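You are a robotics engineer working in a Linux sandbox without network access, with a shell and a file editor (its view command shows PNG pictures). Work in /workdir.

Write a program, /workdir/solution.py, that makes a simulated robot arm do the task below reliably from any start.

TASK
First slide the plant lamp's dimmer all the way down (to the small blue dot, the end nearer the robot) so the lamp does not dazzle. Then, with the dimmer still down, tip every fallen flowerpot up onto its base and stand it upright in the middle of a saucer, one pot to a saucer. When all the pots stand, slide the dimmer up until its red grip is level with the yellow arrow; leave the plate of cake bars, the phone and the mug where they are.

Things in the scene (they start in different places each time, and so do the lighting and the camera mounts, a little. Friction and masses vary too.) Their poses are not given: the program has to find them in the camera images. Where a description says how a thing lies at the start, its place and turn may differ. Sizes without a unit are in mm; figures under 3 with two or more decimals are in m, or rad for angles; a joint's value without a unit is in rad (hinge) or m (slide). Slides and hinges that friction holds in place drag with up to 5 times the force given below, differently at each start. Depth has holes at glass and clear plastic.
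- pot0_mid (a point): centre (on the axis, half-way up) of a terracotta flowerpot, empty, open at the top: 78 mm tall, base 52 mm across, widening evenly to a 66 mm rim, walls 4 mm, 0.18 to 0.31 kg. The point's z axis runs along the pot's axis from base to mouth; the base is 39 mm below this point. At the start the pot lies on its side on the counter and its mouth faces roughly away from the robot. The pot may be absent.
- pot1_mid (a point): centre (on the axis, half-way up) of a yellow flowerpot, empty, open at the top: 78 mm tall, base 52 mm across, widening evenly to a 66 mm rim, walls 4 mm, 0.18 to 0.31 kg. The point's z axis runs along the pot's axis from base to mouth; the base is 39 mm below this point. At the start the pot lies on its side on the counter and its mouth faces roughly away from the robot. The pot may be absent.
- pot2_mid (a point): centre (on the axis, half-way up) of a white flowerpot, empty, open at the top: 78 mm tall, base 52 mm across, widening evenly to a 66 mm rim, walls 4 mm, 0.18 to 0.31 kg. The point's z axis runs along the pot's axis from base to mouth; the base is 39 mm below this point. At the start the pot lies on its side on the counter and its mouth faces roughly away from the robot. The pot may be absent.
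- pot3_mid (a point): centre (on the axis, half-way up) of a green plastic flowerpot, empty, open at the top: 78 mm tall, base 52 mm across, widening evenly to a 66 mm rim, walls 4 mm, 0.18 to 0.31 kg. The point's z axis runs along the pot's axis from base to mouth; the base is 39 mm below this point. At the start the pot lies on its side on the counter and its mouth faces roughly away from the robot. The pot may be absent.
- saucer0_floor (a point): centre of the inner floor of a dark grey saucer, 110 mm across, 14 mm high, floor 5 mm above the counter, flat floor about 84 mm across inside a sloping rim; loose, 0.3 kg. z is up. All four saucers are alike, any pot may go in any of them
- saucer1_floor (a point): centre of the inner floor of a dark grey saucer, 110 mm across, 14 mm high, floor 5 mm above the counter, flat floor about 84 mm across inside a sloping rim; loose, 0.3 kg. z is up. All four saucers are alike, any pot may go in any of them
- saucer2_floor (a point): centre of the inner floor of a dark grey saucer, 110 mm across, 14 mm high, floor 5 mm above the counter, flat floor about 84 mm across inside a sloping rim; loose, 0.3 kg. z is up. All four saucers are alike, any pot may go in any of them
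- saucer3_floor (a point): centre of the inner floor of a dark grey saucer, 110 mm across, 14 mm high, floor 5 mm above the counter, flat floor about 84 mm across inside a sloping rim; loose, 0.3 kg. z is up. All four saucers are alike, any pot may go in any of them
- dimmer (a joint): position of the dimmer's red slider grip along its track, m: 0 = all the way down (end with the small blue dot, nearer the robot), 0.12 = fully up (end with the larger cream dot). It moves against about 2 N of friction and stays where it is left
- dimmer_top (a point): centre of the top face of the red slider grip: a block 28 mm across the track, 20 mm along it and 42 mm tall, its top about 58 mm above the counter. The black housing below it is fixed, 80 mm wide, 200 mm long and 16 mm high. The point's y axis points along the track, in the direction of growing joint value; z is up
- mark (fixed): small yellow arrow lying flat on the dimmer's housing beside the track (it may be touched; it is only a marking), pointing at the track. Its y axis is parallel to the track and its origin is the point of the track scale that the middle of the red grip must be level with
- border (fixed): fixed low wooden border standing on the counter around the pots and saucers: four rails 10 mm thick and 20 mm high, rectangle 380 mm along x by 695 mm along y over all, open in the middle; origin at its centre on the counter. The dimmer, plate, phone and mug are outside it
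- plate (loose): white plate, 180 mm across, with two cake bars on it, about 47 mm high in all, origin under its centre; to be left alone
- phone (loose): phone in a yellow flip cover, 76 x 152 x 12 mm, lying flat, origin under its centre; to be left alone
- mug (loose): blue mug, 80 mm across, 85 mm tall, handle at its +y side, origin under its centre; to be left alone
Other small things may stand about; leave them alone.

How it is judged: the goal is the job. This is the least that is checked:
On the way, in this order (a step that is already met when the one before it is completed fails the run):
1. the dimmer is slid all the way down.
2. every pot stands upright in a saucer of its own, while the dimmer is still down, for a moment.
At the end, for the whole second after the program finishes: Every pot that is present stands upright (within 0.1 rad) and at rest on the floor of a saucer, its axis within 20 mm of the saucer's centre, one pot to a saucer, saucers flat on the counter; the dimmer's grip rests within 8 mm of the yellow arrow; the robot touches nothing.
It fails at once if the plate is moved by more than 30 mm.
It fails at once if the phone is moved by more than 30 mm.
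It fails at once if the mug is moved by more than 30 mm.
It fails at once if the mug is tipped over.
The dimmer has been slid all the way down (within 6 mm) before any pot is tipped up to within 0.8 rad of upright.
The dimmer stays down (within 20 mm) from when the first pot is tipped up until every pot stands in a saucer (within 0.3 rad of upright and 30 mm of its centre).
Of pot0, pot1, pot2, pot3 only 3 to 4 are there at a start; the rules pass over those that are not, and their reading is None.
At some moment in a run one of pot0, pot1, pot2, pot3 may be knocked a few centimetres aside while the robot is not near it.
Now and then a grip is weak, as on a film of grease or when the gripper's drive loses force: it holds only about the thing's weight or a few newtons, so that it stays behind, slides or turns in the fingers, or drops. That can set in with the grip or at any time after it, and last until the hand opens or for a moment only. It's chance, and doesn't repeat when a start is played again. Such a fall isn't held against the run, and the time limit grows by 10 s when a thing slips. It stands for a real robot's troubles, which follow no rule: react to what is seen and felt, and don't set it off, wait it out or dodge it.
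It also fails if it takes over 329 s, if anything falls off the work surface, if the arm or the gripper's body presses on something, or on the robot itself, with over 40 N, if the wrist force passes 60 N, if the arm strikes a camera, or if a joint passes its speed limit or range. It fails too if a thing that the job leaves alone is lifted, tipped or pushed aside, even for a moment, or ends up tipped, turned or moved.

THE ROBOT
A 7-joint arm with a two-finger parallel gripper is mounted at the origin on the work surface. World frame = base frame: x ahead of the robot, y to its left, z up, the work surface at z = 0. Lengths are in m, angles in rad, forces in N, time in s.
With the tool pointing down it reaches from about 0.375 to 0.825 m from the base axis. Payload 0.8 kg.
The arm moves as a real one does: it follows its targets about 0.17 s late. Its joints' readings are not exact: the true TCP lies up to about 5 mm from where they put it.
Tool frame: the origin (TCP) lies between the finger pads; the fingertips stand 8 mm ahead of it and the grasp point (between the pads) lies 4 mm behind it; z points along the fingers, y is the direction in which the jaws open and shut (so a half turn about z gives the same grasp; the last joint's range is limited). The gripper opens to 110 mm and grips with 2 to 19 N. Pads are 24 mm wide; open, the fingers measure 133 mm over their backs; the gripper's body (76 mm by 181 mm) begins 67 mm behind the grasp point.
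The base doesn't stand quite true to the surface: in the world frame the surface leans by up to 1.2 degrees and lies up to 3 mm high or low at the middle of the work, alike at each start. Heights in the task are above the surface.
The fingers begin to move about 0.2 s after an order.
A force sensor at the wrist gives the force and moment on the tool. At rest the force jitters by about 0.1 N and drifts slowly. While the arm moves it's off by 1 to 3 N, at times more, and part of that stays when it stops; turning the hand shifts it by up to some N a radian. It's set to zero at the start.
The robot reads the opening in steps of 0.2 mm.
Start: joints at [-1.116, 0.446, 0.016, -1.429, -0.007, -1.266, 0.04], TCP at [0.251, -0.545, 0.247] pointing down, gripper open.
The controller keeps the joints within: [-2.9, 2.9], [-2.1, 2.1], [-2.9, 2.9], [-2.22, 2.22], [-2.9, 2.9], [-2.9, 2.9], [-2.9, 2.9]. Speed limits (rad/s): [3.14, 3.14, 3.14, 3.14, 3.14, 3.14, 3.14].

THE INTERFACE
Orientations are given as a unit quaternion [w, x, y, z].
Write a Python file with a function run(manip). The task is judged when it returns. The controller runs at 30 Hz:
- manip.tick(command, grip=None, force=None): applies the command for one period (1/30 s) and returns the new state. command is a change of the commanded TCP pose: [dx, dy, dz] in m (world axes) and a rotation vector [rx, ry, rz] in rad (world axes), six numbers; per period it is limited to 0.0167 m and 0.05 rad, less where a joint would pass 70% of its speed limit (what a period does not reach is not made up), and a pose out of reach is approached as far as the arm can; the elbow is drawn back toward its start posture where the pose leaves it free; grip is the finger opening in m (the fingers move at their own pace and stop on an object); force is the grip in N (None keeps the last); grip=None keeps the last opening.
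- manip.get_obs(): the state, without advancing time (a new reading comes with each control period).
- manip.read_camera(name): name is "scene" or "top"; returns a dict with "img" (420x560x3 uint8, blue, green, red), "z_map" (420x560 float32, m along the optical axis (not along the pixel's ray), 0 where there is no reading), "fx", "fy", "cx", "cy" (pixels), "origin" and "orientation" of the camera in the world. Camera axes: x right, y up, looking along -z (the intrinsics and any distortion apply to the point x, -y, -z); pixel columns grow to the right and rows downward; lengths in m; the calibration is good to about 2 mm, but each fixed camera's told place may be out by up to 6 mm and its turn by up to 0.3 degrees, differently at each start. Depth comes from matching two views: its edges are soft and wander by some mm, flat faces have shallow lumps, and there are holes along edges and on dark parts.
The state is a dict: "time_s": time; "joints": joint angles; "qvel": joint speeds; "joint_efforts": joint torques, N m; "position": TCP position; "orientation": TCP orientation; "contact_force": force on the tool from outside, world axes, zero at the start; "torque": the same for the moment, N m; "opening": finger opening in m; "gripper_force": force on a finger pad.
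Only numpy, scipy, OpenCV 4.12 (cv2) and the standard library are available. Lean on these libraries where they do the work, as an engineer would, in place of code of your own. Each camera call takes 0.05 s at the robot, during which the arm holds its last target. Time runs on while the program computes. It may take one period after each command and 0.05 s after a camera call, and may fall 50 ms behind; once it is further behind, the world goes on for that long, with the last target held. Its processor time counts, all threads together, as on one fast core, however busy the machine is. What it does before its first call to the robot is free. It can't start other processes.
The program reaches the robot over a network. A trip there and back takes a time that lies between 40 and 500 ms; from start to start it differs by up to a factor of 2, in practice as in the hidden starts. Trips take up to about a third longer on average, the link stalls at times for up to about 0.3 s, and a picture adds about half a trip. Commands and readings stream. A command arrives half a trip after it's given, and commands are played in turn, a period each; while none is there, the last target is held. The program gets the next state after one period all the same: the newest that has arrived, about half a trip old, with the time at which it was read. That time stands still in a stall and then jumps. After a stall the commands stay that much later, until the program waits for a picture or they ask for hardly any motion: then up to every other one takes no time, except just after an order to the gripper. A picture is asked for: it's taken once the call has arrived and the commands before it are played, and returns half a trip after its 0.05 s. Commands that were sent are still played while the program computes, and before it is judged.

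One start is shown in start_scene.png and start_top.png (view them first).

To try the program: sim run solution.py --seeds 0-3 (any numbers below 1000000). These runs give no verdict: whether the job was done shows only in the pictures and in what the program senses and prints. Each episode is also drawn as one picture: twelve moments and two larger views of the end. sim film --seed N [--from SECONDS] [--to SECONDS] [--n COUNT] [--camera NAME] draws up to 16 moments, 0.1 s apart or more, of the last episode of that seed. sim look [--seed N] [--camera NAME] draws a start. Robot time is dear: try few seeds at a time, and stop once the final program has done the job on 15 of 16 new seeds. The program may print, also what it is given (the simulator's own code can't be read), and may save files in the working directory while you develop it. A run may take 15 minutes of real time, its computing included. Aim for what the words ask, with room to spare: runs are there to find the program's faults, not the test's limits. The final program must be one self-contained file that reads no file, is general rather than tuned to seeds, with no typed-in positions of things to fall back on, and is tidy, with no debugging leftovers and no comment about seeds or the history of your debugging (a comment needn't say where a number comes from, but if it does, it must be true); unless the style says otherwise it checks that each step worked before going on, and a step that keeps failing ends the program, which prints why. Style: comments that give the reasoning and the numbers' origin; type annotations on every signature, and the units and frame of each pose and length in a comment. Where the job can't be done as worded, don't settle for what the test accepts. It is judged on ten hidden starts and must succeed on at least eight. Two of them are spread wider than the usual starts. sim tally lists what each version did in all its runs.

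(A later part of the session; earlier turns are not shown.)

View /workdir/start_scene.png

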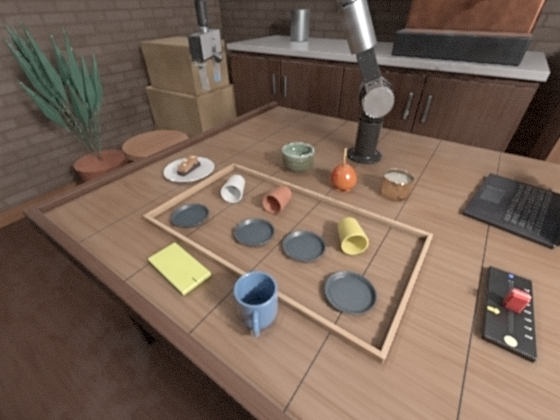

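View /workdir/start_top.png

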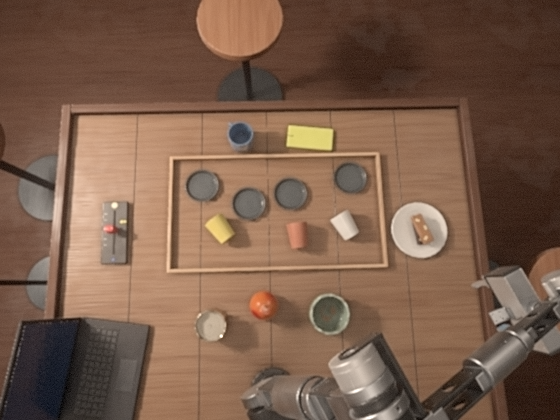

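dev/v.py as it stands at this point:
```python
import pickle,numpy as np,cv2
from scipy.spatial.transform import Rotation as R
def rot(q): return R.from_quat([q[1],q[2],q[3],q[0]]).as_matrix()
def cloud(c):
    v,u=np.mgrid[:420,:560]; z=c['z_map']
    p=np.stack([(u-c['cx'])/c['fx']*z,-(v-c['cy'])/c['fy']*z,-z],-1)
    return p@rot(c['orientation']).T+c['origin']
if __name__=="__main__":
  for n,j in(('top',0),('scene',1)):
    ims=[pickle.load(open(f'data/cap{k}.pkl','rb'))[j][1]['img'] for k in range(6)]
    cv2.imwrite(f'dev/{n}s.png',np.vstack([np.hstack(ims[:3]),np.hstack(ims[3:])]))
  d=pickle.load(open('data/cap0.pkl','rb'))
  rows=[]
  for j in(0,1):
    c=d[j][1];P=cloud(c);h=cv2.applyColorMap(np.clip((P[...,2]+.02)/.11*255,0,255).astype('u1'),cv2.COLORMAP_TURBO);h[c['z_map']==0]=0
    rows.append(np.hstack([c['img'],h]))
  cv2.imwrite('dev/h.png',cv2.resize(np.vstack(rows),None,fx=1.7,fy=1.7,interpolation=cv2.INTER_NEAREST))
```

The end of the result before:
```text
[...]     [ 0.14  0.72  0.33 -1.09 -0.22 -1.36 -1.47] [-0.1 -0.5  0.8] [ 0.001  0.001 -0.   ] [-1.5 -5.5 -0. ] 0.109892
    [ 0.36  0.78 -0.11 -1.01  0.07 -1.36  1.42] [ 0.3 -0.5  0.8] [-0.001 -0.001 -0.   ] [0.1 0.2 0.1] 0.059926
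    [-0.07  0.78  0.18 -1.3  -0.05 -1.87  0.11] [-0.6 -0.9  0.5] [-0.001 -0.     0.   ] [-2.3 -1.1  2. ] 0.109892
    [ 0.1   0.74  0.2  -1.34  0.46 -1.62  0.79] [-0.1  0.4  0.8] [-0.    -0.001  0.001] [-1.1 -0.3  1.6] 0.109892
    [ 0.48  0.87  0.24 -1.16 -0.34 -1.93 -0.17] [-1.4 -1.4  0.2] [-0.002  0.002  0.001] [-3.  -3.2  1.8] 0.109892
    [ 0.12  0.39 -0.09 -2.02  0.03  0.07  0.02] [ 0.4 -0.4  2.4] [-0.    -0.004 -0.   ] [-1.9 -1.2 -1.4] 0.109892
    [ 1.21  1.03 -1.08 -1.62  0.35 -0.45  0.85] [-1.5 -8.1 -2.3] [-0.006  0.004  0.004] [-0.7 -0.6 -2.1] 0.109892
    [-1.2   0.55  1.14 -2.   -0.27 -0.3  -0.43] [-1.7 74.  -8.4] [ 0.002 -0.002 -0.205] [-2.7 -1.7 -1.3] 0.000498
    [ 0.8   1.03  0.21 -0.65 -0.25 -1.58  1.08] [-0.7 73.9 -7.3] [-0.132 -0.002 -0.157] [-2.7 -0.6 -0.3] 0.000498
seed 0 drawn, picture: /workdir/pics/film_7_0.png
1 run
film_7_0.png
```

```bash
cd /workdir; cat > dev/fit.py <<'E'
import pickle,numpy as np,cv2,sys
sys.path.insert(0,'dev')
from v import *
from scipy.optimize import least_squares
np.set_printoptions(precision=4,suppress=True,linewidth=150)
log,pics=pickle.load(open('data/kin.pkl','rb'))
Q=np.array([s['joints'] for c,s in log]);P=np.array([s['position'] for c,s in log]);O=np.array([rot(s['orientation']) for c,s in log])
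def fk(x,Q,ax):
    Rm=np.tile(np.eye(3),(len(Q),1,1));p=np.zeros((len(Q),3))
    for i in range(7):
        p=p+Rm@x[3*i:3*i+3]; Rm=Rm@R.from_rotvec(np.outer(Q[:,i],ax[i])).as_matrix()
    return p+Rm@x[21:24],Rm@R.from_rotvec(x[24:27]).as_matrix()
import itertools
best=[]
for sg in itertools.product([1,-1],repeat=5):
    ax=np.array([[0,0,1],[0,1,0],[0,0,sg[0]],[0,sg[1],0],[0,0,sg[2]],[0,sg[3],0],[0,0,sg[4]]],float)
    _,Rm=fk(np.zeros(27),Q[::10],ax); d=R.from_matrix(Rm.transpose(0,2,1)@O[::10]); m=d.mean()
    best.append(((d*m.inv()).magnitude().mean(),sg,ax,m.as_rotvec()))
best.sort(key=lambda b:b[0]);print([b[:2] for b in best[:3]],best[0][3]);ax=best[0][2]
def res(x):
    p,_=fk(np.r_[x,best[0][3]],Q[::5],ax);return np.r_[(p-P[::5]).ravel(),1e-4*x]
r=least_squares(res,np.zeros(24));print(r.x.reshape(-1,3),np.abs(r.fun).max())
ims=[np.vstack([t['img'],c['img']]) for s,t,c in pics]
cv2.imwrite('dev/a.png',np.hstack(ims[:4]));cv2.imwrite('dev/b.png',np.hstack(ims[4:8]))
# gripper cloud in tool frame
pts=[]
for s,t,c in pics:
  if s['opening']<.1: continue
  for cam in(t,c):
    X=cloud(cam)[cam['z_map']>0];col=cam['img'][cam['z_map']>0];k=X[:,2]>.12
    L=(X[k]-s['position'])@rot(s['orientation']);m=(abs(L[:,:2])<.16).all(1)&(L[:,2]>-.4)&(L[:,2]<.03);pts.append(np.c_[L[m],col[k][m]])
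pts=np.vstack(pts);im=np.full((900,1400,3),255,'u1')
for k in range(-8,9):
  im[:,[350+k*40,1050+k*40]]=(200,200,255) if k else (0,0,255)
for k in range(0,22): im[60+k*40]=(200,200,255) if k else (0,0,255)
for o,j in((350,0),(1050,1)):
    im[(60-pts[:,2]*2000).astype(int),(o+pts[:,j]*2000).astype(int)]=0
cv2.imwrite('dev/g.png',im[::-1])
E
python3 dev/fit.py
```

View /workdir/dev/a.png

View /workdir/dev/b.png

View /workdir/dev/g.png

```text
[(np.float64(1.690842053526031e-16), (1, -1, 1, -1, 1)), (np.float64(0.33199270718865254), (1, -1, -1, -1, 1)), (np.float64(0.5070920176852021), (-1, -1, 1, -1, 1))] [-0.     -0.      3.1416]
[[ 0.      0.      0.1151]
 [ 0.      0.0322  0.1151]
 [-0.      0.0322  0.2341]
 [ 0.     -0.0252  0.2341]
 [-0.     -0.0252  0.2078]
 [ 0.     -0.0175  0.2078]
 [-0.     -0.0175  0.1405]
 [ 0.     -0.      0.1405]] 2.341199995156057e-05
Traceback (most recent call last):
  File "/workdir/dev/fit.py", line 35, in <module>
    for k in range(0,22): im[60+k*40]=(200,200,255) if k else (0,0,255)
                          ~~^^^^^^^^^
IndexError: index 900 is out of bounds for axis 0 with size 900
```

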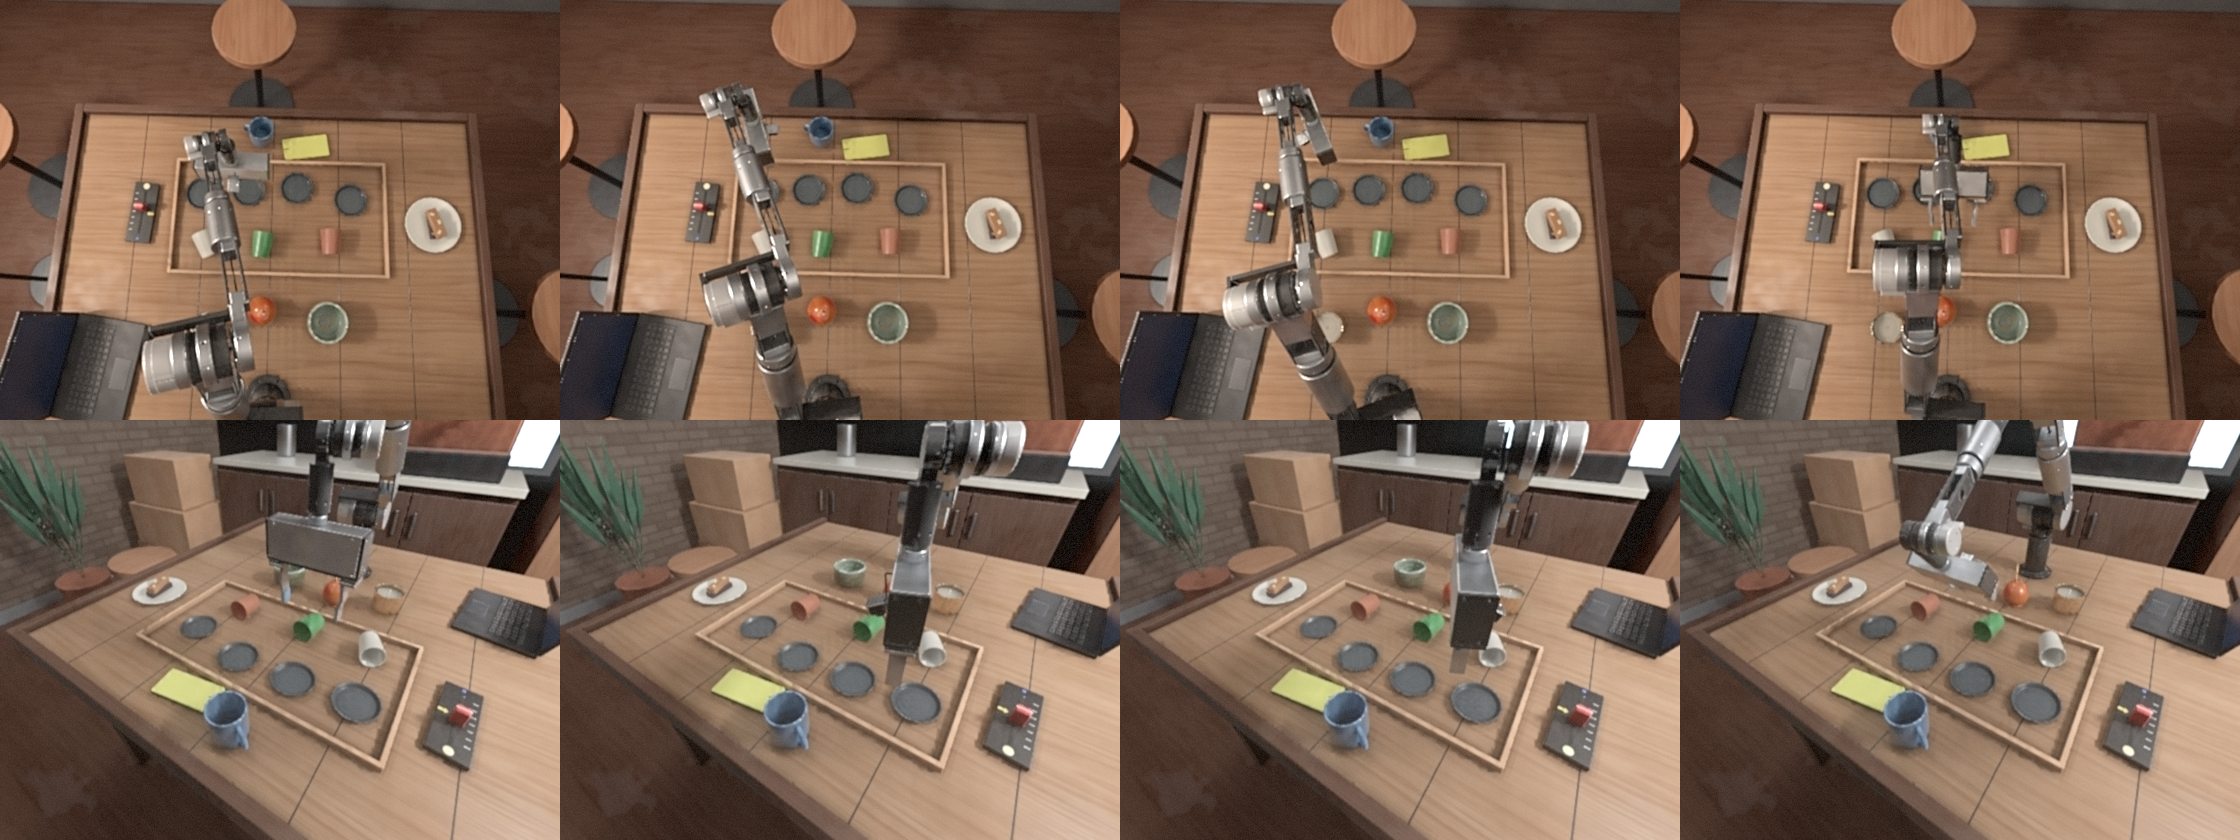

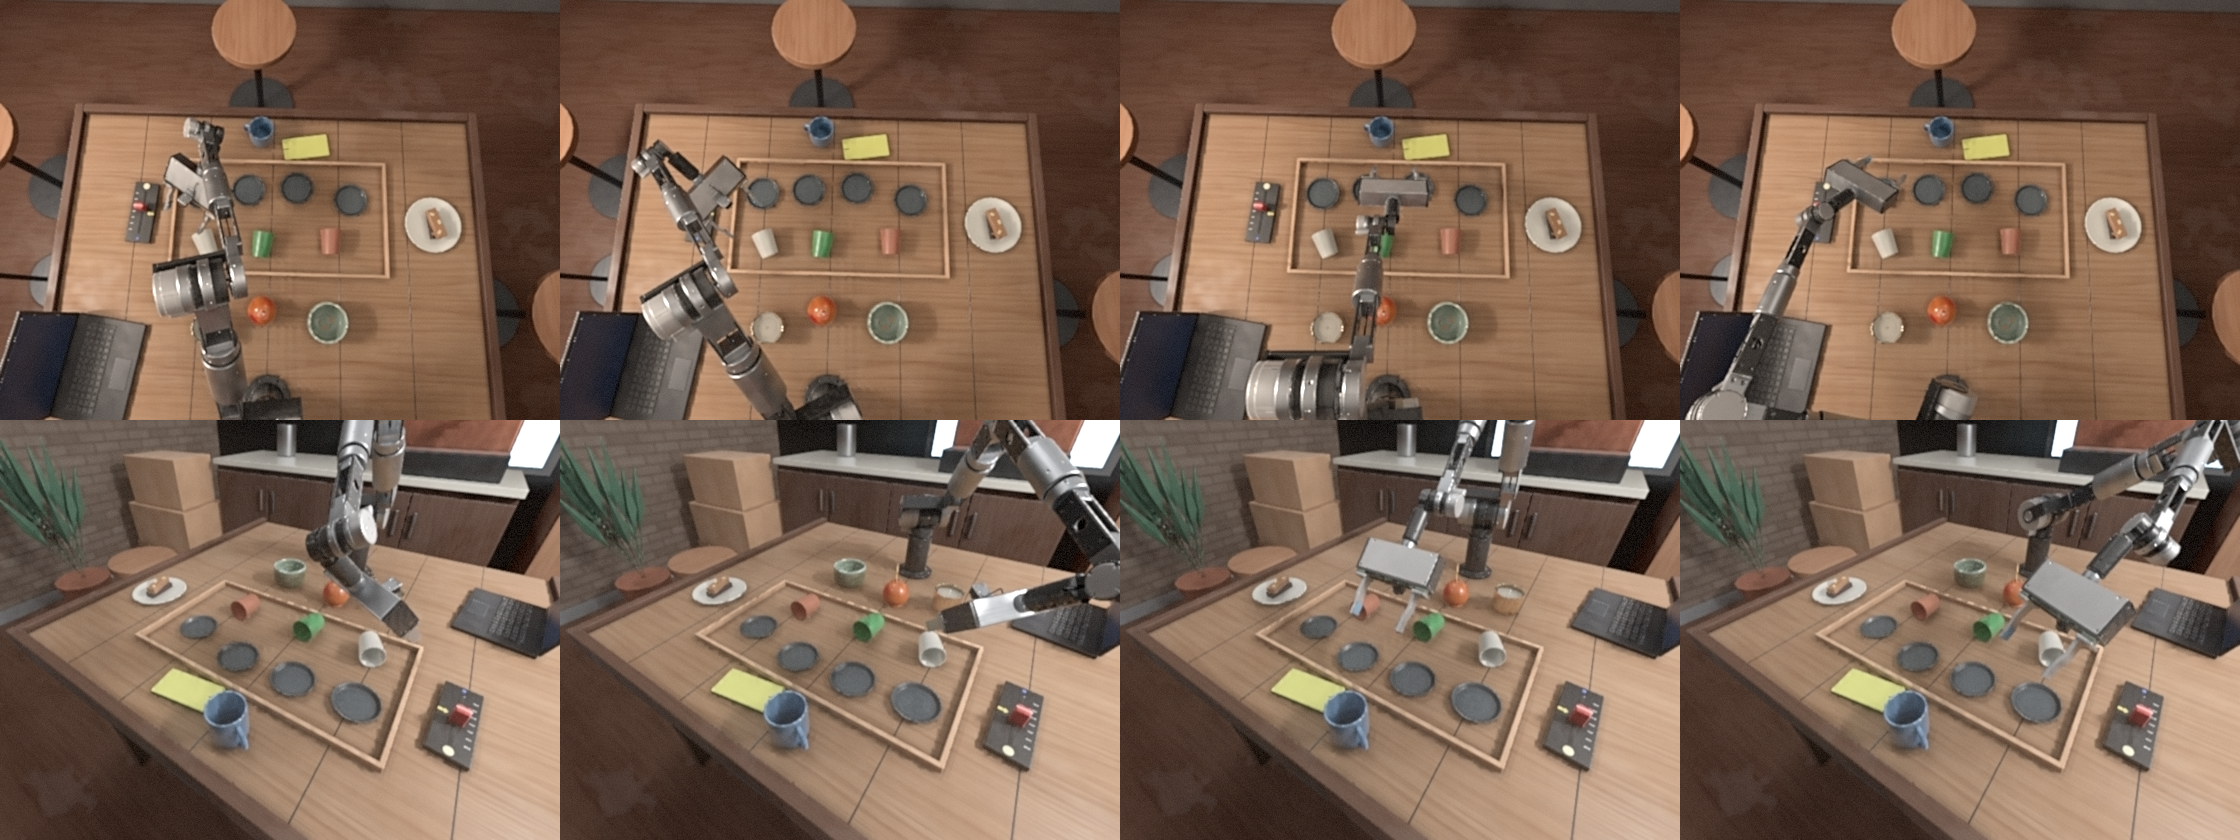

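```text
The path /workdir/dev/g.png does not exist. Please provide a valid path.
```

```bash
cd /workdir; sed -i 's/range(0,22)/range(0,21)/' dev/fit.py; cat >> dev/fit.py <<'E'
T=np.array([s['time_s'] for c,s in log]);C=np.cumsum([c[:3] for c,s in log],0)+P[0]
for lag in range(4,12): print(lag,np.abs(C[:600-lag]-P[lag:600]).max())
op=np.array([s['opening'] for c,s in log]);i=np.argmax(op<.109);print(op[i-8:i+25])
F=np.array([s['contact_force'] for c,s in log]);print(F[400:520:3])
E
python3 dev/fit.py
```

View /workdir/dev/g.png

```text
[(np.float64(1.690842053526031e-16), (1, -1, 1, -1, 1)), (np.float64(0.33199270718865254), (1, -1, -1, -1, 1)), (np.float64(0.5070920176852021), (-1, -1, 1, -1, 1))] [-0.     -0.      3.1416]
[[ 0.      0.      0.1151]
 [ 0.      0.0322  0.1151]
 [-0.      0.0322  0.2341]
 [ 0.     -0.0252  0.2341]
 [-0.     -0.0252  0.2078]
 [ 0.     -0.0175  0.2078]
 [-0.     -0.0175  0.1405]
 [ 0.     -0.      0.1405]] 2.341199995156057e-05
4 0.027800349439870253
5 0.0183345111867263
6 0.009161955022775753
7 0.00830282996945586
8 0.018126182058086304
9 0.02834451505233876
10 0.03856304092689444
11 0.048714644425436715
[0.1099 0.1099 0.1099 0.1099 0.1099 0.1099 0.1099 0.1099 0.1089 0.1067 0.1021 0.0989 0.0945 0.0898 0.0852 0.0805 0.0757 0.071  0.071  0.071  0.0613
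 0.0608 0.0604 0.0601 0.0601 0.0601 0.0601 0.0601 0.0599 0.0599 0.0599 0.0599 0.0599]
[[ 0.1639 -0.07    0.0562]
 [ 0.0166 -0.0655  0.2548]
 [-0.0878  0.1464  0.0476]
 [-0.1188  0.2339 -0.0073]
 [-0.0787  0.3191  0.0713]
 [ 0.0548  0.4465  0.1863]
 [ 0.3706  0.3124  0.0779]
 [-0.0293  0.2903  0.3107]
 [-0.5559 -0.0296 -0.3145]
 [-0.5863 -0.0843 -0.0727]
 [-0.4619  0.8553  0.5149]
 [-0.7615  0.0761  0.2858]
 [-1.023   0.2081 -0.0077]
 [-0.7472 -0.0125  0.9639]
 [-1.0069 -0.1401  0.4881]
 [-0.7083 -0.6813  0.781 ]
 [-1.4432 -0.0929  1.1533]
 [-1.389   0.2235  0.9858]
 [-1.2162  0.3479  0.3819]
 [-2.3316 -0.3362  1.8447]
 [-1.9256 -0.7012  1.6164]
 [-2.2173 -1.1483  0.7698]
 [-2.2383 -1.536   1.5625]
 [-3.0002 -1.458   1.7257]
 [-2.2649 -0.9543  1.5748]
 [-2.4817 -1.2562  1.852 ]
 [-2.528  -0.8579  1.579 ]
 [-2.3653 -0.6508  1.6612]
 [-1.8345 -0.9965  1.8276]
 [-2.1789 -1.4281  1.8438]
 [-2.0088 -0.8423  1.9551]
 [-2.2335 -1.4024  1.6744]
 [-2.4534 -0.8556  1.6319]
 [-2.9452 -0.8801  1.6156]
 [-2.2095 -1.6766  1.7178]
 [-1.9147 -0.6179  1.7753]
 [-3.0457 -0.8422  1.2366]
 [-1.9262 -0.6684  1.4844]
 [-2.4614 -1.8997  1.5244]
 [-1.4591 -0.8096  2.2586]]
```

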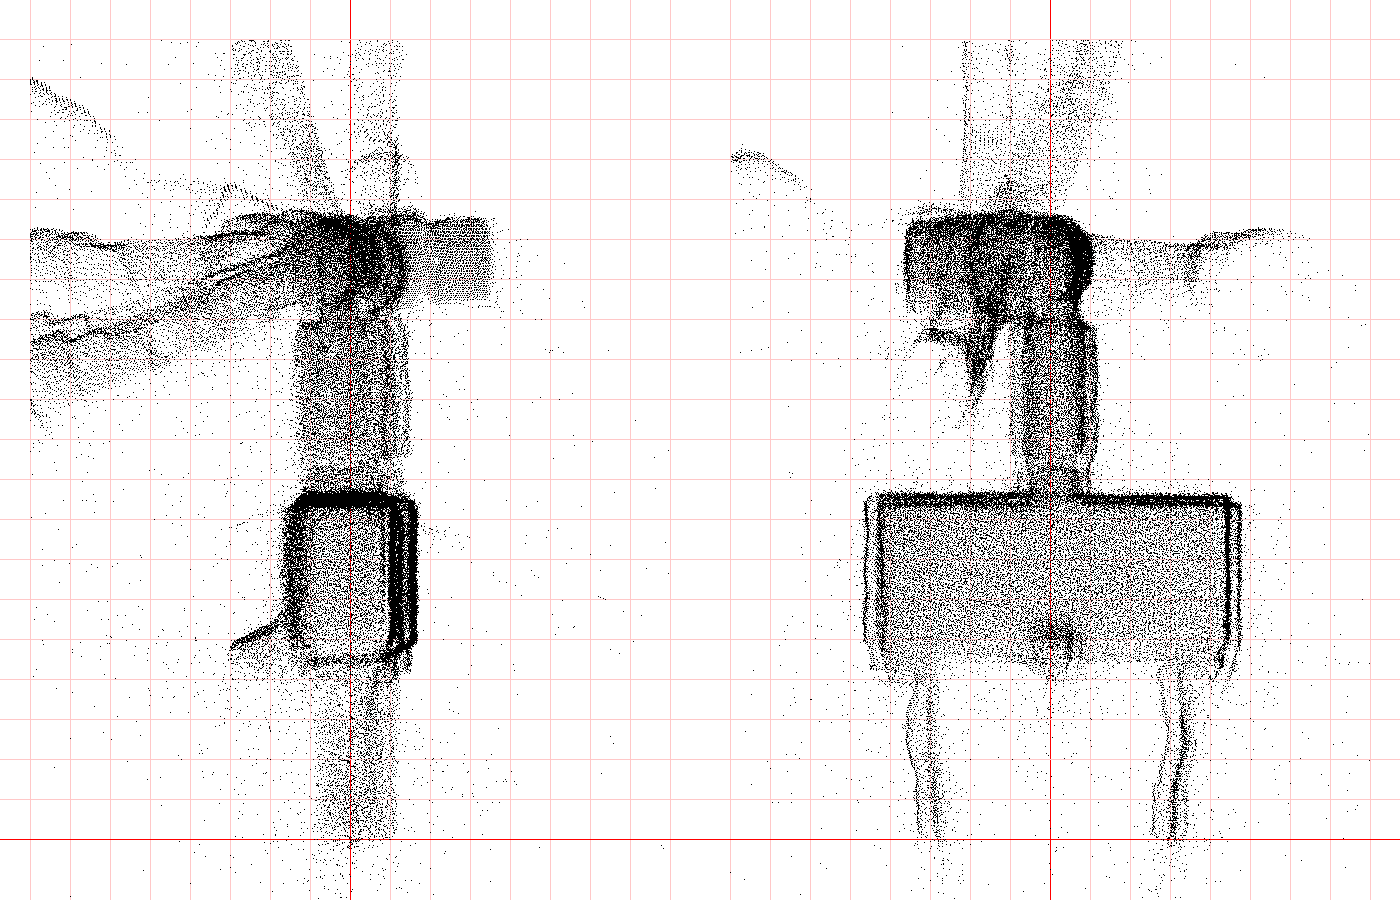

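```bash
cd /workdir; cat > dev/ctl.py <<'E'
import pickle,numpy as np,cv2,sys
sys.path.insert(0,'dev')
from v import *
np.set_printoptions(precision=3,suppress=True,linewidth=170)
log,pics=pickle.load(open('data/kin.pkl','rb'))
Q=np.array([s['joints'] for c,s in log]);C=np.array([c for c,s in log])
AX=np.array([[0,0,1],[0,1,0],[0,0,1],[0,-1,0],[0,0,1],[0,-1,0],[0,0,1]],float)
L=np.array([[0,0,0],[0,.0644,.2302],[0,0,0],[0,-.0504,.4682],[0,0,0],[0,-.035,.4156],[0,0,0]])
def fk(q):
    M=np.eye(3);p=np.zeros(3);ps=[];ax=[]
    for i in range(7):
        p=p+M@L[i];ps.append(p);ax.append(M@AX[i]);M=M@cv2.Rodrigues(AX[i]*q[i])[0]
    t=p+M[:,2]*.281;ax=np.array(ax)
    return t,M@np.diag([-1,-1,1]),np.vstack([np.cross(ax,t-np.array(ps)).T,ax.T])
q0=np.array([-1.116,0.446,0.016,-1.429,-0.007,-1.266,0.04])
print(fk(Q[500])[0],log[500][1]['position'])
# null-space velocity
for i in range(10,len(Q)-10,14):
    J=fk(Q[i])[2];n=np.linalg.svd(J)[2][-1];n*=np.sign(n[2])
    print(i,np.abs(C[i-6]).max().round(3),'%.4f'%(n@(Q[i+3]-Q[i-3])/6),'%.3f'%(n@(q0-Q[i])),Q[i],n)
ims=[]
for k in range(6):
  d=pickle.load(open(f'data/cap{k}.pkl','rb'));row=[]
  for j in(0,1):
    c=d[j][1];X,Y=np.meshgrid(np.arange(.8,.35,-.0015),np.arange(.68,.3,-.0015),indexing='ij')
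    p=(np.stack([X,Y,X*0+.016],-1)-c['origin'])@rot(c['orientation'])
    row.append(cv2.remap(c['img'],(c['cx']+c['fx']*p[...,0]/-p[...,2]).astype('f4'),(c['cy']-c['fy']*p[...,1]/-p[...,2]).astype('f4'),cv2.INTER_CUBIC))
  ims.append(np.vstack(row))
cv2.imwrite('dev/a.png',np.hstack(ims))
E
python3 dev/ctl.py
```

View /workdir/dev/a.png

```text
[0.499 0.004 0.161] [0.499 0.004 0.161]
10 0.006 -0.0003 0.003 [-1.105  0.437  0.017 -1.437 -0.008 -1.262  0.039] [-0.51  -0.108  0.735 -0.129 -0.326  0.015  0.254]
24 0.018 -0.0012 0.012 [-0.984  0.366  0.065 -1.542 -0.024 -1.234  0.027] [-0.55  -0.099  0.738 -0.126 -0.273  0.009  0.232]
38 0.02 -0.0027 0.050 [-0.79   0.312  0.148 -1.612 -0.048 -1.219  0.03 ] [-0.578 -0.084  0.74  -0.123 -0.228  0.004  0.209]
52 0.011 -0.0039 0.094 [-0.63   0.319  0.207 -1.602 -0.069 -1.227  0.038] [-0.577 -0.074  0.742 -0.123 -0.227  0.     0.212]
66 0.0 -0.0040 0.137 [-0.572  0.337  0.194 -1.576 -0.069 -1.233  0.032] [-0.568 -0.075  0.742 -0.124 -0.241  0.     0.22 ]
80 0.0 -0.0030 0.180 [-0.546  0.341  0.16  -1.571 -0.057 -1.233  0.023] [-0.565 -0.081  0.741 -0.125 -0.247  0.003  0.221]
94 0.009 -0.0032 0.230 [-0.441  0.334  0.16  -1.603 -0.055 -1.208  0.067] [-0.569 -0.081  0.739 -0.124 -0.243  0.003  0.221]
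108 0.011 -0.0037 0.273 [-0.23   0.352  0.212 -1.624 -0.079 -1.172  0.184] [-0.565 -0.07   0.736 -0.125 -0.255 -0.002  0.233]
122 0.007 -0.0041 0.288 [-0.043  0.43   0.25  -1.561 -0.113 -1.166  0.276] [-0.532 -0.056  0.729 -0.128 -0.308 -0.009  0.266]
136 0.0 -0.0042 0.314 [ 0.034  0.47   0.238 -1.511 -0.117 -1.173  0.293] [-0.513 -0.056  0.726 -0.13  -0.335 -0.009  0.277]
150 0.0 -0.0011 0.369 [ 0.064  0.474  0.195 -1.502 -0.097 -1.173  0.275] [-0.51  -0.066  0.724 -0.131 -0.341 -0.004  0.278]
164 0.015 -0.0040 0.400 [ 0.074  0.486  0.189 -1.483 -0.095 -1.18   0.183] [-0.504 -0.067  0.724 -0.131 -0.349 -0.004  0.28 ]
178 0.028 -0.0038 0.429 [ 0.074  0.522  0.227 -1.429 -0.121 -1.204 -0.093] [-0.488 -0.057  0.724 -0.133 -0.367 -0.01   0.286]
192 0.033 -0.0043 0.455 [ 0.07   0.572  0.289 -1.352 -0.165 -1.241 -0.464] [-0.466 -0.04   0.725 -0.135 -0.391 -0.021  0.291]
206 0.031 -0.0053 0.483 [ 0.069  0.632  0.351 -1.259 -0.213 -1.287 -0.869] [-0.438 -0.024  0.725 -0.138 -0.419 -0.034  0.293]
220 0.022 -0.0055 0.518 [ 0.08   0.687  0.387 -1.168 -0.249 -1.332 -1.224] [-0.411 -0.014  0.726 -0.14  -0.446 -0.042  0.29 ]
234 0.007 -0.0051 0.563 [ 0.104  0.719  0.385 -1.11  -0.254 -1.356 -1.425] [-0.394 -0.016  0.726 -0.142 -0.462 -0.042  0.285]
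248 0.0 -0.0045 0.631 [ 0.131  0.723  0.338 -1.096 -0.225 -1.357 -1.463] [-0.391 -0.029  0.726 -0.143 -0.466 -0.033  0.284]
262 0.003 -0.0033 0.691 [ 0.155  0.725  0.292 -1.087 -0.195 -1.355 -1.472] [-0.388 -0.041  0.725 -0.144 -0.47  -0.024  0.283]
276 0.015 -0.0022 0.729 [ 0.184  0.729  0.238 -1.076 -0.16  -1.353 -1.377] [-0.383 -0.055  0.724 -0.144 -0.476 -0.014  0.282]
290 0.023 -0.0014 0.751 [ 0.221  0.735  0.167 -1.063 -0.113 -1.352 -1.157] [-0.375 -0.073  0.722 -0.144 -0.483 -0.001  0.281]
304 0.029 0.0001 0.752 [ 0.263  0.744  0.087 -1.047 -0.059 -1.351 -0.826] [-0.365 -0.093  0.719 -0.143 -0.492  0.013  0.279]
318 0.033 0.0015 0.728 [ 0.302  0.755  0.009 -1.032 -0.005 -1.351 -0.427] [-0.352 -0.111  0.716 -0.141 -0.503  0.027  0.278]
332 0.033 0.0027 0.684 [ 0.337  0.767 -0.063 -1.018  0.044 -1.355  0.014] [-0.34  -0.127  0.713 -0.139 -0.512  0.039  0.277]
346 0.031 0.0038 0.627 [ 0.363  0.777 -0.117 -1.008  0.083 -1.358  0.437] [-0.329 -0.138  0.711 -0.137 -0.52   0.049  0.275]
360 0.026 0.0047 0.560 [ 0.38   0.785 -0.155 -1.     0.111 -1.362  0.828] [-0.321 -0.146  0.709 -0.135 -0.525  0.055  0.274]
374 0.018 0.0046 0.489 [ 0.388  0.788 -0.171 -0.996  0.122 -1.363  1.148] [-0.317 -0.15   0.709 -0.134 -0.527  0.058  0.274]
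388 0.008 0.0044 0.431 [ 0.388  0.788 -0.169 -0.996  0.118 -1.364  1.347] [-0.317 -0.149  0.709 -0.134 -0.527  0.057  0.274]
402 0.0 0.0046 0.371 [ 0.368  0.781 -0.128 -1.001  0.09  -1.363  1.408] [-0.325 -0.141  0.711 -0.136 -0.522  0.05   0.274]
416 0.0 0.0017 0.318 [ 0.347  0.771 -0.084 -1.013  0.059 -1.36   1.424] [-0.335 -0.131  0.713 -0.138 -0.515  0.043  0.276]
430 0.018 0.0024 0.312 [ 0.257  0.74  -0.007 -1.07   0.076 -1.411  1.245] [-0.366 -0.115  0.723 -0.139 -0.479  0.047  0.28 ]
444 0.026 0.0011 0.312 [ 0.094  0.725  0.1   -1.147  0.099 -1.572  0.859] [-0.404 -0.09   0.742 -0.139 -0.415  0.051  0.291]
458 0.023 -0.0005 0.295 [-0.034  0.747  0.176 -1.221  0.042 -1.762  0.442] [-0.429 -0.069  0.753 -0.136 -0.347  0.03   0.323]
472 0.01 -0.0017 0.300 [-0.083  0.767  0.2   -1.289 -0.043 -1.856  0.17 ] [-0.444 -0.059  0.754 -0.132 -0.301 -0.001  0.351]
486 0.0 -0.0024 0.321 [-0.082  0.778  0.189 -1.301 -0.056 -1.869  0.116] [-0.444 -0.062  0.753 -0.132 -0.295 -0.007  0.358]
500 0.004 -0.0011 0.360 [-0.062  0.78   0.164 -1.297 -0.033 -1.869  0.119] [-0.442 -0.07   0.752 -0.131 -0.298  0.001  0.357]
514 0.025 0.0000 0.420 [ 0.016  0.778  0.158 -1.29   0.198 -1.819  0.403] [-0.44  -0.07   0.749 -0.132 -0.32   0.08   0.338]
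528 0.014 0.0023 0.479 [ 0.105  0.751  0.168 -1.319  0.434 -1.663  0.724] [-0.443 -0.064  0.739 -0.131 -0.354  0.154  0.294]
542 0.0 0.0023 0.454 [ 0.11   0.738  0.196 -1.338  0.462 -1.623  0.782] [-0.447 -0.055  0.738 -0.13  -0.356  0.162  0.288]
556 0.005 0.0017 0.417 [ 0.096  0.736  0.219 -1.341  0.443 -1.625  0.787] [-0.449 -0.049  0.738 -0.13  -0.353  0.157  0.291]
570 0.024 0.0004 0.345 [ 0.12   0.788  0.272 -1.252  0.324 -1.734  0.701] [-0.43  -0.035  0.745 -0.134 -0.358  0.122  0.312]
584 0.033 -0.0021 0.252 [ 0.203  0.862  0.335 -1.13   0.096 -1.903  0.486] [-0.401 -0.021  0.757 -0.138 -0.354  0.049  0.344]
598 0.03 -0.0051 0.219 [ 0.314  0.891  0.362 -1.092 -0.161 -1.989  0.181] [-0.391 -0.014  0.763 -0.138 -0.34  -0.036  0.36 ]
612 0.016 -0.0064 0.269 [ 0.407  0.879  0.345 -1.135 -0.334 -1.965 -0.07 ] [-0.4   -0.016  0.759 -0.136 -0.336 -0.095  0.351]
626 0.0 -0.0061 0.371 [ 0.459  0.866  0.279 -1.157 -0.356 -1.938 -0.156] [-0.405 -0.036  0.757 -0.136 -0.337 -0.102  0.345]
640 0.0 -0.0020 0.462 [ 0.493  0.866  0.216 -1.148 -0.326 -1.929 -0.185] [-0.401 -0.055  0.756 -0.136 -0.344 -0.092  0.344]
654 0.014 -0.0036 0.543 [ 0.492  0.815  0.155 -1.199 -0.295 -1.812 -0.173] [-0.413 -0.073  0.75  -0.136 -0.357 -0.08   0.331]
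668 0.024 -0.0018 0.657 [ 0.446  0.661  0.053 -1.379 -0.244 -1.476 -0.105] [-0.455 -0.1    0.729 -0.132 -0.368 -0.058  0.307]
682 0.027 -0.0012 0.702 [ 0.417  0.576 -0.001 -1.491 -0.219 -1.26  -0.065] [-0.477 -0.111  0.713 -0.129 -0.376 -0.045  0.303]
696 0.024 -0.0003 0.706 [ 0.351  0.431 -0.115 -1.741 -0.163 -0.731  0.023] [-0.489 -0.123  0.643 -0.123 -0.441 -0.015  0.35 ]
710 0.014 -0.0009 0.360 [ 0.269  0.387 -0.173 -1.923 -0.072 -0.244  0.056] [-0.311 -0.081  0.384 -0.104 -0.642  0.035  0.57 ]
724 0.0 0.0029 0.177 [ 0.149  0.386 -0.118 -2.011  0.009  0.037  0.037] [-0.06  -0.014  0.072  0.049  0.694 -0.06  -0.709]
738 0.0 0.0051 0.188 [ 0.119  0.388 -0.089 -2.023  0.05   0.07   0.   ] [-0.114 -0.025  0.135  0.039  0.679 -0.058 -0.709]
752 0.024 -0.0039 0.115 [ 0.329  0.435 -0.275 -1.995  0.15   0.053  0.028] [-0.075 -0.023  0.084  0.047  0.686 -0.055 -0.714]
766 0.014 0.0050 0.324 [ 1.078  0.858 -0.962 -1.765  0.436 -0.234  0.476] [-0.073 -0.136  0.2   -0.068 -0.724  0.107  0.63 ]
780 0.0 0.0113 0.366 [ 1.214  1.034 -1.092 -1.62   0.381 -0.449  0.815] [-0.073 -0.227  0.296 -0.069 -0.722  0.119  0.561]
794 0.007 0.0076 0.160 [ 1.192  0.969 -1.023 -1.642  0.22  -0.405  0.918] [-0.085 -0.203  0.274 -0.074 -0.727  0.08   0.58 ]
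808 0.025 0.0028 -0.224 [ 0.915  0.685 -0.769 -1.849  0.038 -0.114  0.623] [-0.062 -0.063  0.109 -0.07  -0.721  0.055  0.673]
822 0.029 -0.0000 0.456 [-0.018  0.378  0.044 -2.031 -0.281  0.003  0.251] [-0.006 -0.003  0.026  0.054  0.708 -0.06  -0.701]
836 0.019 -0.0035 -0.424 [-0.729  0.371  0.716 -2.089 -0.411 -0.075  0.059] [-0.113  0.014  0.121 -0.068 -0.708  0.034  0.682]
850 0.0 -0.0119 -0.377 [-1.198  0.542  1.153 -2.027 -0.362 -0.284 -0.325] [-0.186  0.122  0.28  -0.074 -0.686 -0.028  0.629]
864 0.0 -0.0231 -0.181 [-1.167  0.531  1.098 -1.99  -0.184 -0.301 -0.512] [-0.204  0.112  0.308 -0.081 -0.675  0.007  0.623]
878 0.004 -0.0097 -0.117 [-1.066  0.476  1.008 -1.989 -0.102 -0.29  -0.522] [-0.235  0.09   0.339 -0.087 -0.659  0.026  0.616]
892 0.008 -0.0089 -0.079 [-0.651  0.363  0.69  -2.001 -0.076 -0.288 -0.298] [-0.351  0.027  0.448 -0.104 -0.591  0.033  0.561]
906 0.01 -0.0090 0.104 [-0.033  0.351  0.285 -1.93  -0.246 -0.409  0.209] [-0.469 -0.04   0.57  -0.119 -0.494 -0.007  0.442]
920 0.01 -0.0053 0.278 [ 0.373  0.456  0.148 -1.729 -0.332 -0.687  0.631] [-0.489 -0.066  0.641 -0.125 -0.446 -0.049  0.359]
934 0.009 -0.0039 0.277 [ 0.588  0.631  0.148 -1.409 -0.309 -1.017  0.872] [-0.438 -0.068  0.678 -0.133 -0.465 -0.059  0.324]
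948 0.007 -0.0031 0.184 [ 0.712  0.834  0.184 -1.03  -0.277 -1.324  1.013] [-0.35  -0.066  0.706 -0.144 -0.52  -0.045  0.285]
962 0.003 -0.0023 0.108 [ 0.78   0.994  0.215 -0.718 -0.269 -1.538  1.078] [-0.263 -0.072  0.72  -0.156 -0.573 -0.024  0.231]
```

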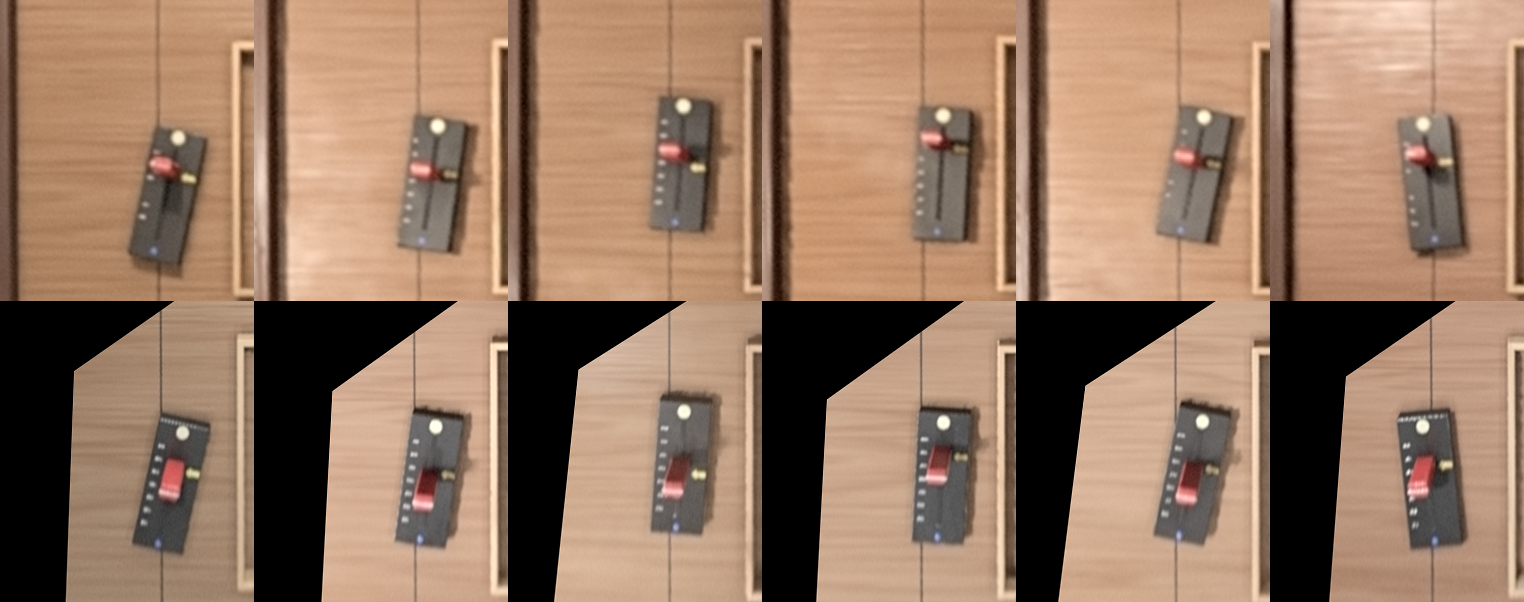

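```bash
cd /workdir; cat > dev/hand.py <<'E'
import pickle,numpy as np,cv2,sys
sys.path.insert(0,'dev')
from v import *
from scipy.optimize import least_squares
np.set_printoptions(precision=1,suppress=True,linewidth=170)
log,pics=pickle.load(open('data/kin.pkl','rb'))
S=[]
for i,(s,t,c) in enumerate(pics):
  for j,cam in enumerate((t,c)):
    X=cloud(cam)[cam['z_map']>0];M=rot(s['orientation']);L=(X-s['position'])@M
    m=(abs(L[:,0])<.045)&(abs(L[:,1])<.11)&(L[:,2]>-.19)&(L[:,2]<-.10)&(abs(L[:,1])>.035)
    if m.sum()>50:S.append((i,j,L[m],M))
def sdf(L,d):
    q=abs(L-[d[3],0,d[2]+.05])-[d[0],d[1],.05];return np.linalg.norm(np.maximum(q,0),axis=1)+np.minimum(q.max(1),0)
r=least_squares(lambda x:np.concatenate([sdf(L-x[4+3*j:7+3*j]@M,x) for i,j,L,M in S]),[.03,.09,-.17,0]+[0]*6,loss='cauchy',f_scale=.0015)
print(r.x*1e3,np.median(abs(r.fun))*1e3)
for i,j,L,M in sorted(S,key=lambda s:s[1]):
    q=least_squares(lambda x:sdf(L-x@M,r.x),r.x[4+3*j:7+3*j],loss='cauchy',f_scale=.0015);print(i,j,len(L),q.x*1e3)
for k in range(6):
  d=pickle.load(open(f'data/cap{k}.pkl','rb'))
  for j in(0,1):
    c=d[j][1];P=cloud(c);ok=c['z_map']>0
    m=ok&(P[...,0]>.3)&(P[...,0]<.85)&(abs(P[...,1])<.6)&(abs(P[...,2])<.03);X=P[m];w=np.ones(len(X),bool)
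    for t in(.01,.005,.003,.003):
        A=np.c_[X[:,:2]-[.58,0],np.ones(len(X))];co=np.linalg.lstsq(A[w],X[w,2])[0];w=abs(A@co-X[:,2])<t
    dz=(d[j+2][1]['z_map']-c['z_map'])[m];print(k,j,co*1e3,'sd',np.std((A@co-X[:,2])[w]).round(4),np.median(abs(dz)).round(4),'wood',np.median(c['img'][m][w],0))
    h=P[...,2]-co[2]-(P[...,:2]-[.58,0])@co[:2]
    pm=ok&(h>.035)&(h<.08)&(P[...,0]>.4)&(P[...,0]<.6)&(abs(P[...,1])<.33)
    n,lab=cv2.connectedComponents(pm.astype('u1'));hsv=cv2.cvtColor(c['img'],cv2.COLOR_BGR2HSV)
    print('    ',[np.percentile(hsv[lab==l],[10,50,90],axis=0).T.astype(int).tolist() for l in range(1,n) if (lab==l).sum()>100])
E
python3 dev/hand.py
```

```text
[  20.7   90.5 -163.9    0.2   -0.8   -4.7    8.1    0.4   -6.5    7.7] 1.0535450892180664
0 0 694 [ 0.1 -2.7  7.7]
1 0 537 [-0.6 -3.7  8. ]
2 0 518 [-1.6 -1.1  7.9]
3 0 979 [-3.5 -6.2  7.6]
4 0 584 [-0.1 -4.1  7.4]
5 0 798 [-1.9 -2.5  8.7]
6 0 1048 [-1.3 -3.6  6. ]
7 0 1193 [ 1.7 -0.5 10.6]
8 0 1009 [ 0.1 -7.4  6.2]
9 0 804 [ 3.6 -6.   9.9]
0 1 3049 [ 0.5 -6.9  7. ]
1 1 2868 [ 0.5 -6.6  7.4]
2 1 3241 [ 0.3 -6.5  8. ]
3 1 1186 [-0.5 -6.   6.5]
4 1 1427 [ 0.5 -6.   7.8]
5 1 1600 [ 0.9 -5.4 10.2]
6 1 1557 [ 1.3 -7.4  4.6]
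7 1 2933 [ 3.1  0.2 12.5]
8 1 1372 [ 1.6 -6.2  4.1]
0 0 [11.  -2.1  2.6] sd 0.0016 0.0025 wood [100. 132. 174.]
     [[[41, 56, 57], [82, 87, 105], [99, 158, 178]], [[21, 22, 22], [116, 125, 129], [193, 217, 226]], [[15, 16, 17], [39, 42, 52], [186, 214, 228]], [[8, 8, 9], [128, 134, 141], [142, 174, 186]]]
0 1 [10.3 -5.3 -1.7] sd 0.0012 0.0012 wood [110. 134. 163.]
     [[[47, 64, 65], [64, 78, 91], [147, 167, 177]], [[15, 19, 23], [8, 14, 28], [186, 201, 209]], [[22, 25, 25], [88, 97, 102], [179, 202, 212]], [[7, 8, 10], [99, 107, 110], [151, 163, 170]]]
1 0 [  8.9 -11.2   2.6] sd 0.0016 0.0025 wood [ 95. 124. 164.]
     [[[20, 22, 22], [104, 119, 133], [156, 217, 241]], [[15, 15, 16], [40, 43, 53], [167, 213, 220]], [[9, 9, 10], [94, 120, 140], [123, 177, 217]], [[43, 53, 58], [53, 87, 105], [96, 162, 229]]]
1 1 [ 9.4 -9.   3.3] sd 0.0012 0.0012 wood [133. 158. 193.]
     [[[12, 13, 14], [12, 16, 33], [182, 218, 225]], [[8, 8, 9], [98, 105, 111], [161, 196, 205]], [[22, 24, 25], [91, 96, 101], [196, 232, 243]], [[48, 64, 65], [65, 86, 91], [151, 196, 207]]]
2 0 [ 8.6 -6.6  9.1] sd 0.0016 0.0025 wood [ 86. 114. 151.]
     [[[15, 17, 18], [36, 39, 52], [159, 204, 223]], [[8, 9, 10], [103, 119, 137], [120, 170, 195]], [[42, 52, 57], [50, 81, 101], [96, 136, 201]]]
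2 1 [ 6.7 -3.4  6.5] sd 0.0012 0.0012 wood [117. 142. 172.]
     [[[8, 8, 10], [96, 101, 105], [144, 185, 194]], [[40, 59, 63], [63, 74, 83], [118, 161, 174]], [[16, 19, 22], [13, 18, 36], [165, 199, 223]]]
3 0 [11.2 -4.9  5.5] sd 0.0016 0.0025 wood [ 86. 116. 158.]
     [[[13, 15, 15], [40, 43, 58], [156, 213, 238]], [[20, 22, 22], [121, 128, 138], [158, 211, 225]], [[39, 52, 54], [75, 84, 101], [90, 142, 167]]]
3 1 [ 7.1 -3.4  0.7] sd 0.0012 0.0012 wood [125. 150. 183.]
     [[[45, 64, 65], [59, 67, 79], [145, 167, 195]], [[22, 25, 25], [88, 94, 99], [183, 219, 226]], [[0, 10, 150], [1, 4, 22], [178, 224, 235]]]
4 0 [ 9.3 -5.1  0.6] sd 0.0016 0.0025 wood [ 99. 128. 168.]
     [[[7, 8, 9], [114, 124, 142], [117, 175, 197]], [[20, 22, 22], [109, 120, 138], [155, 222, 243]], [[40, 52, 57], [59, 81, 95], [97, 148, 184]], [[14, 15, 30], [6, 36, 54], [150, 216, 255]]]
4 1 [ 4.3 -8.1  8.7] sd 0.0012 0.0012 wood [136. 161. 195.]
     [[[40, 61, 63], [59, 72, 79], [134, 163, 172]], [[7, 8, 10], [97, 106, 111], [102, 179, 196]], [[22, 24, 25], [89, 97, 101], [176, 227, 236]], [[11, 13, 15], [6, 9, 30], [183, 231, 239]]]
5 0 [10.8 -6.4  5.6] sd 0.0016 0.0025 wood [102. 129. 172.]
     [[[13, 15, 15], [34, 36, 48], [182, 225, 232]], [[20, 22, 22], [114, 125, 135], [163, 222, 239]], [[9, 9, 9], [119, 127, 142], [127, 196, 222]], [[40, 52, 58], [49, 83, 105], [88, 155, 232]]]
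5 1 [ 7.1 -9.6  5.3] sd 0.0012 0.0012 wood [125. 148. 184.]
     [[[8, 9, 10], [97, 104, 111], [179, 213, 219]], [[47, 65, 66], [57, 66, 76], [162, 189, 208]], [[10, 12, 16], [3, 10, 28], [188, 221, 231]], [[22, 25, 25], [88, 96, 99], [193, 231, 239]]]
```

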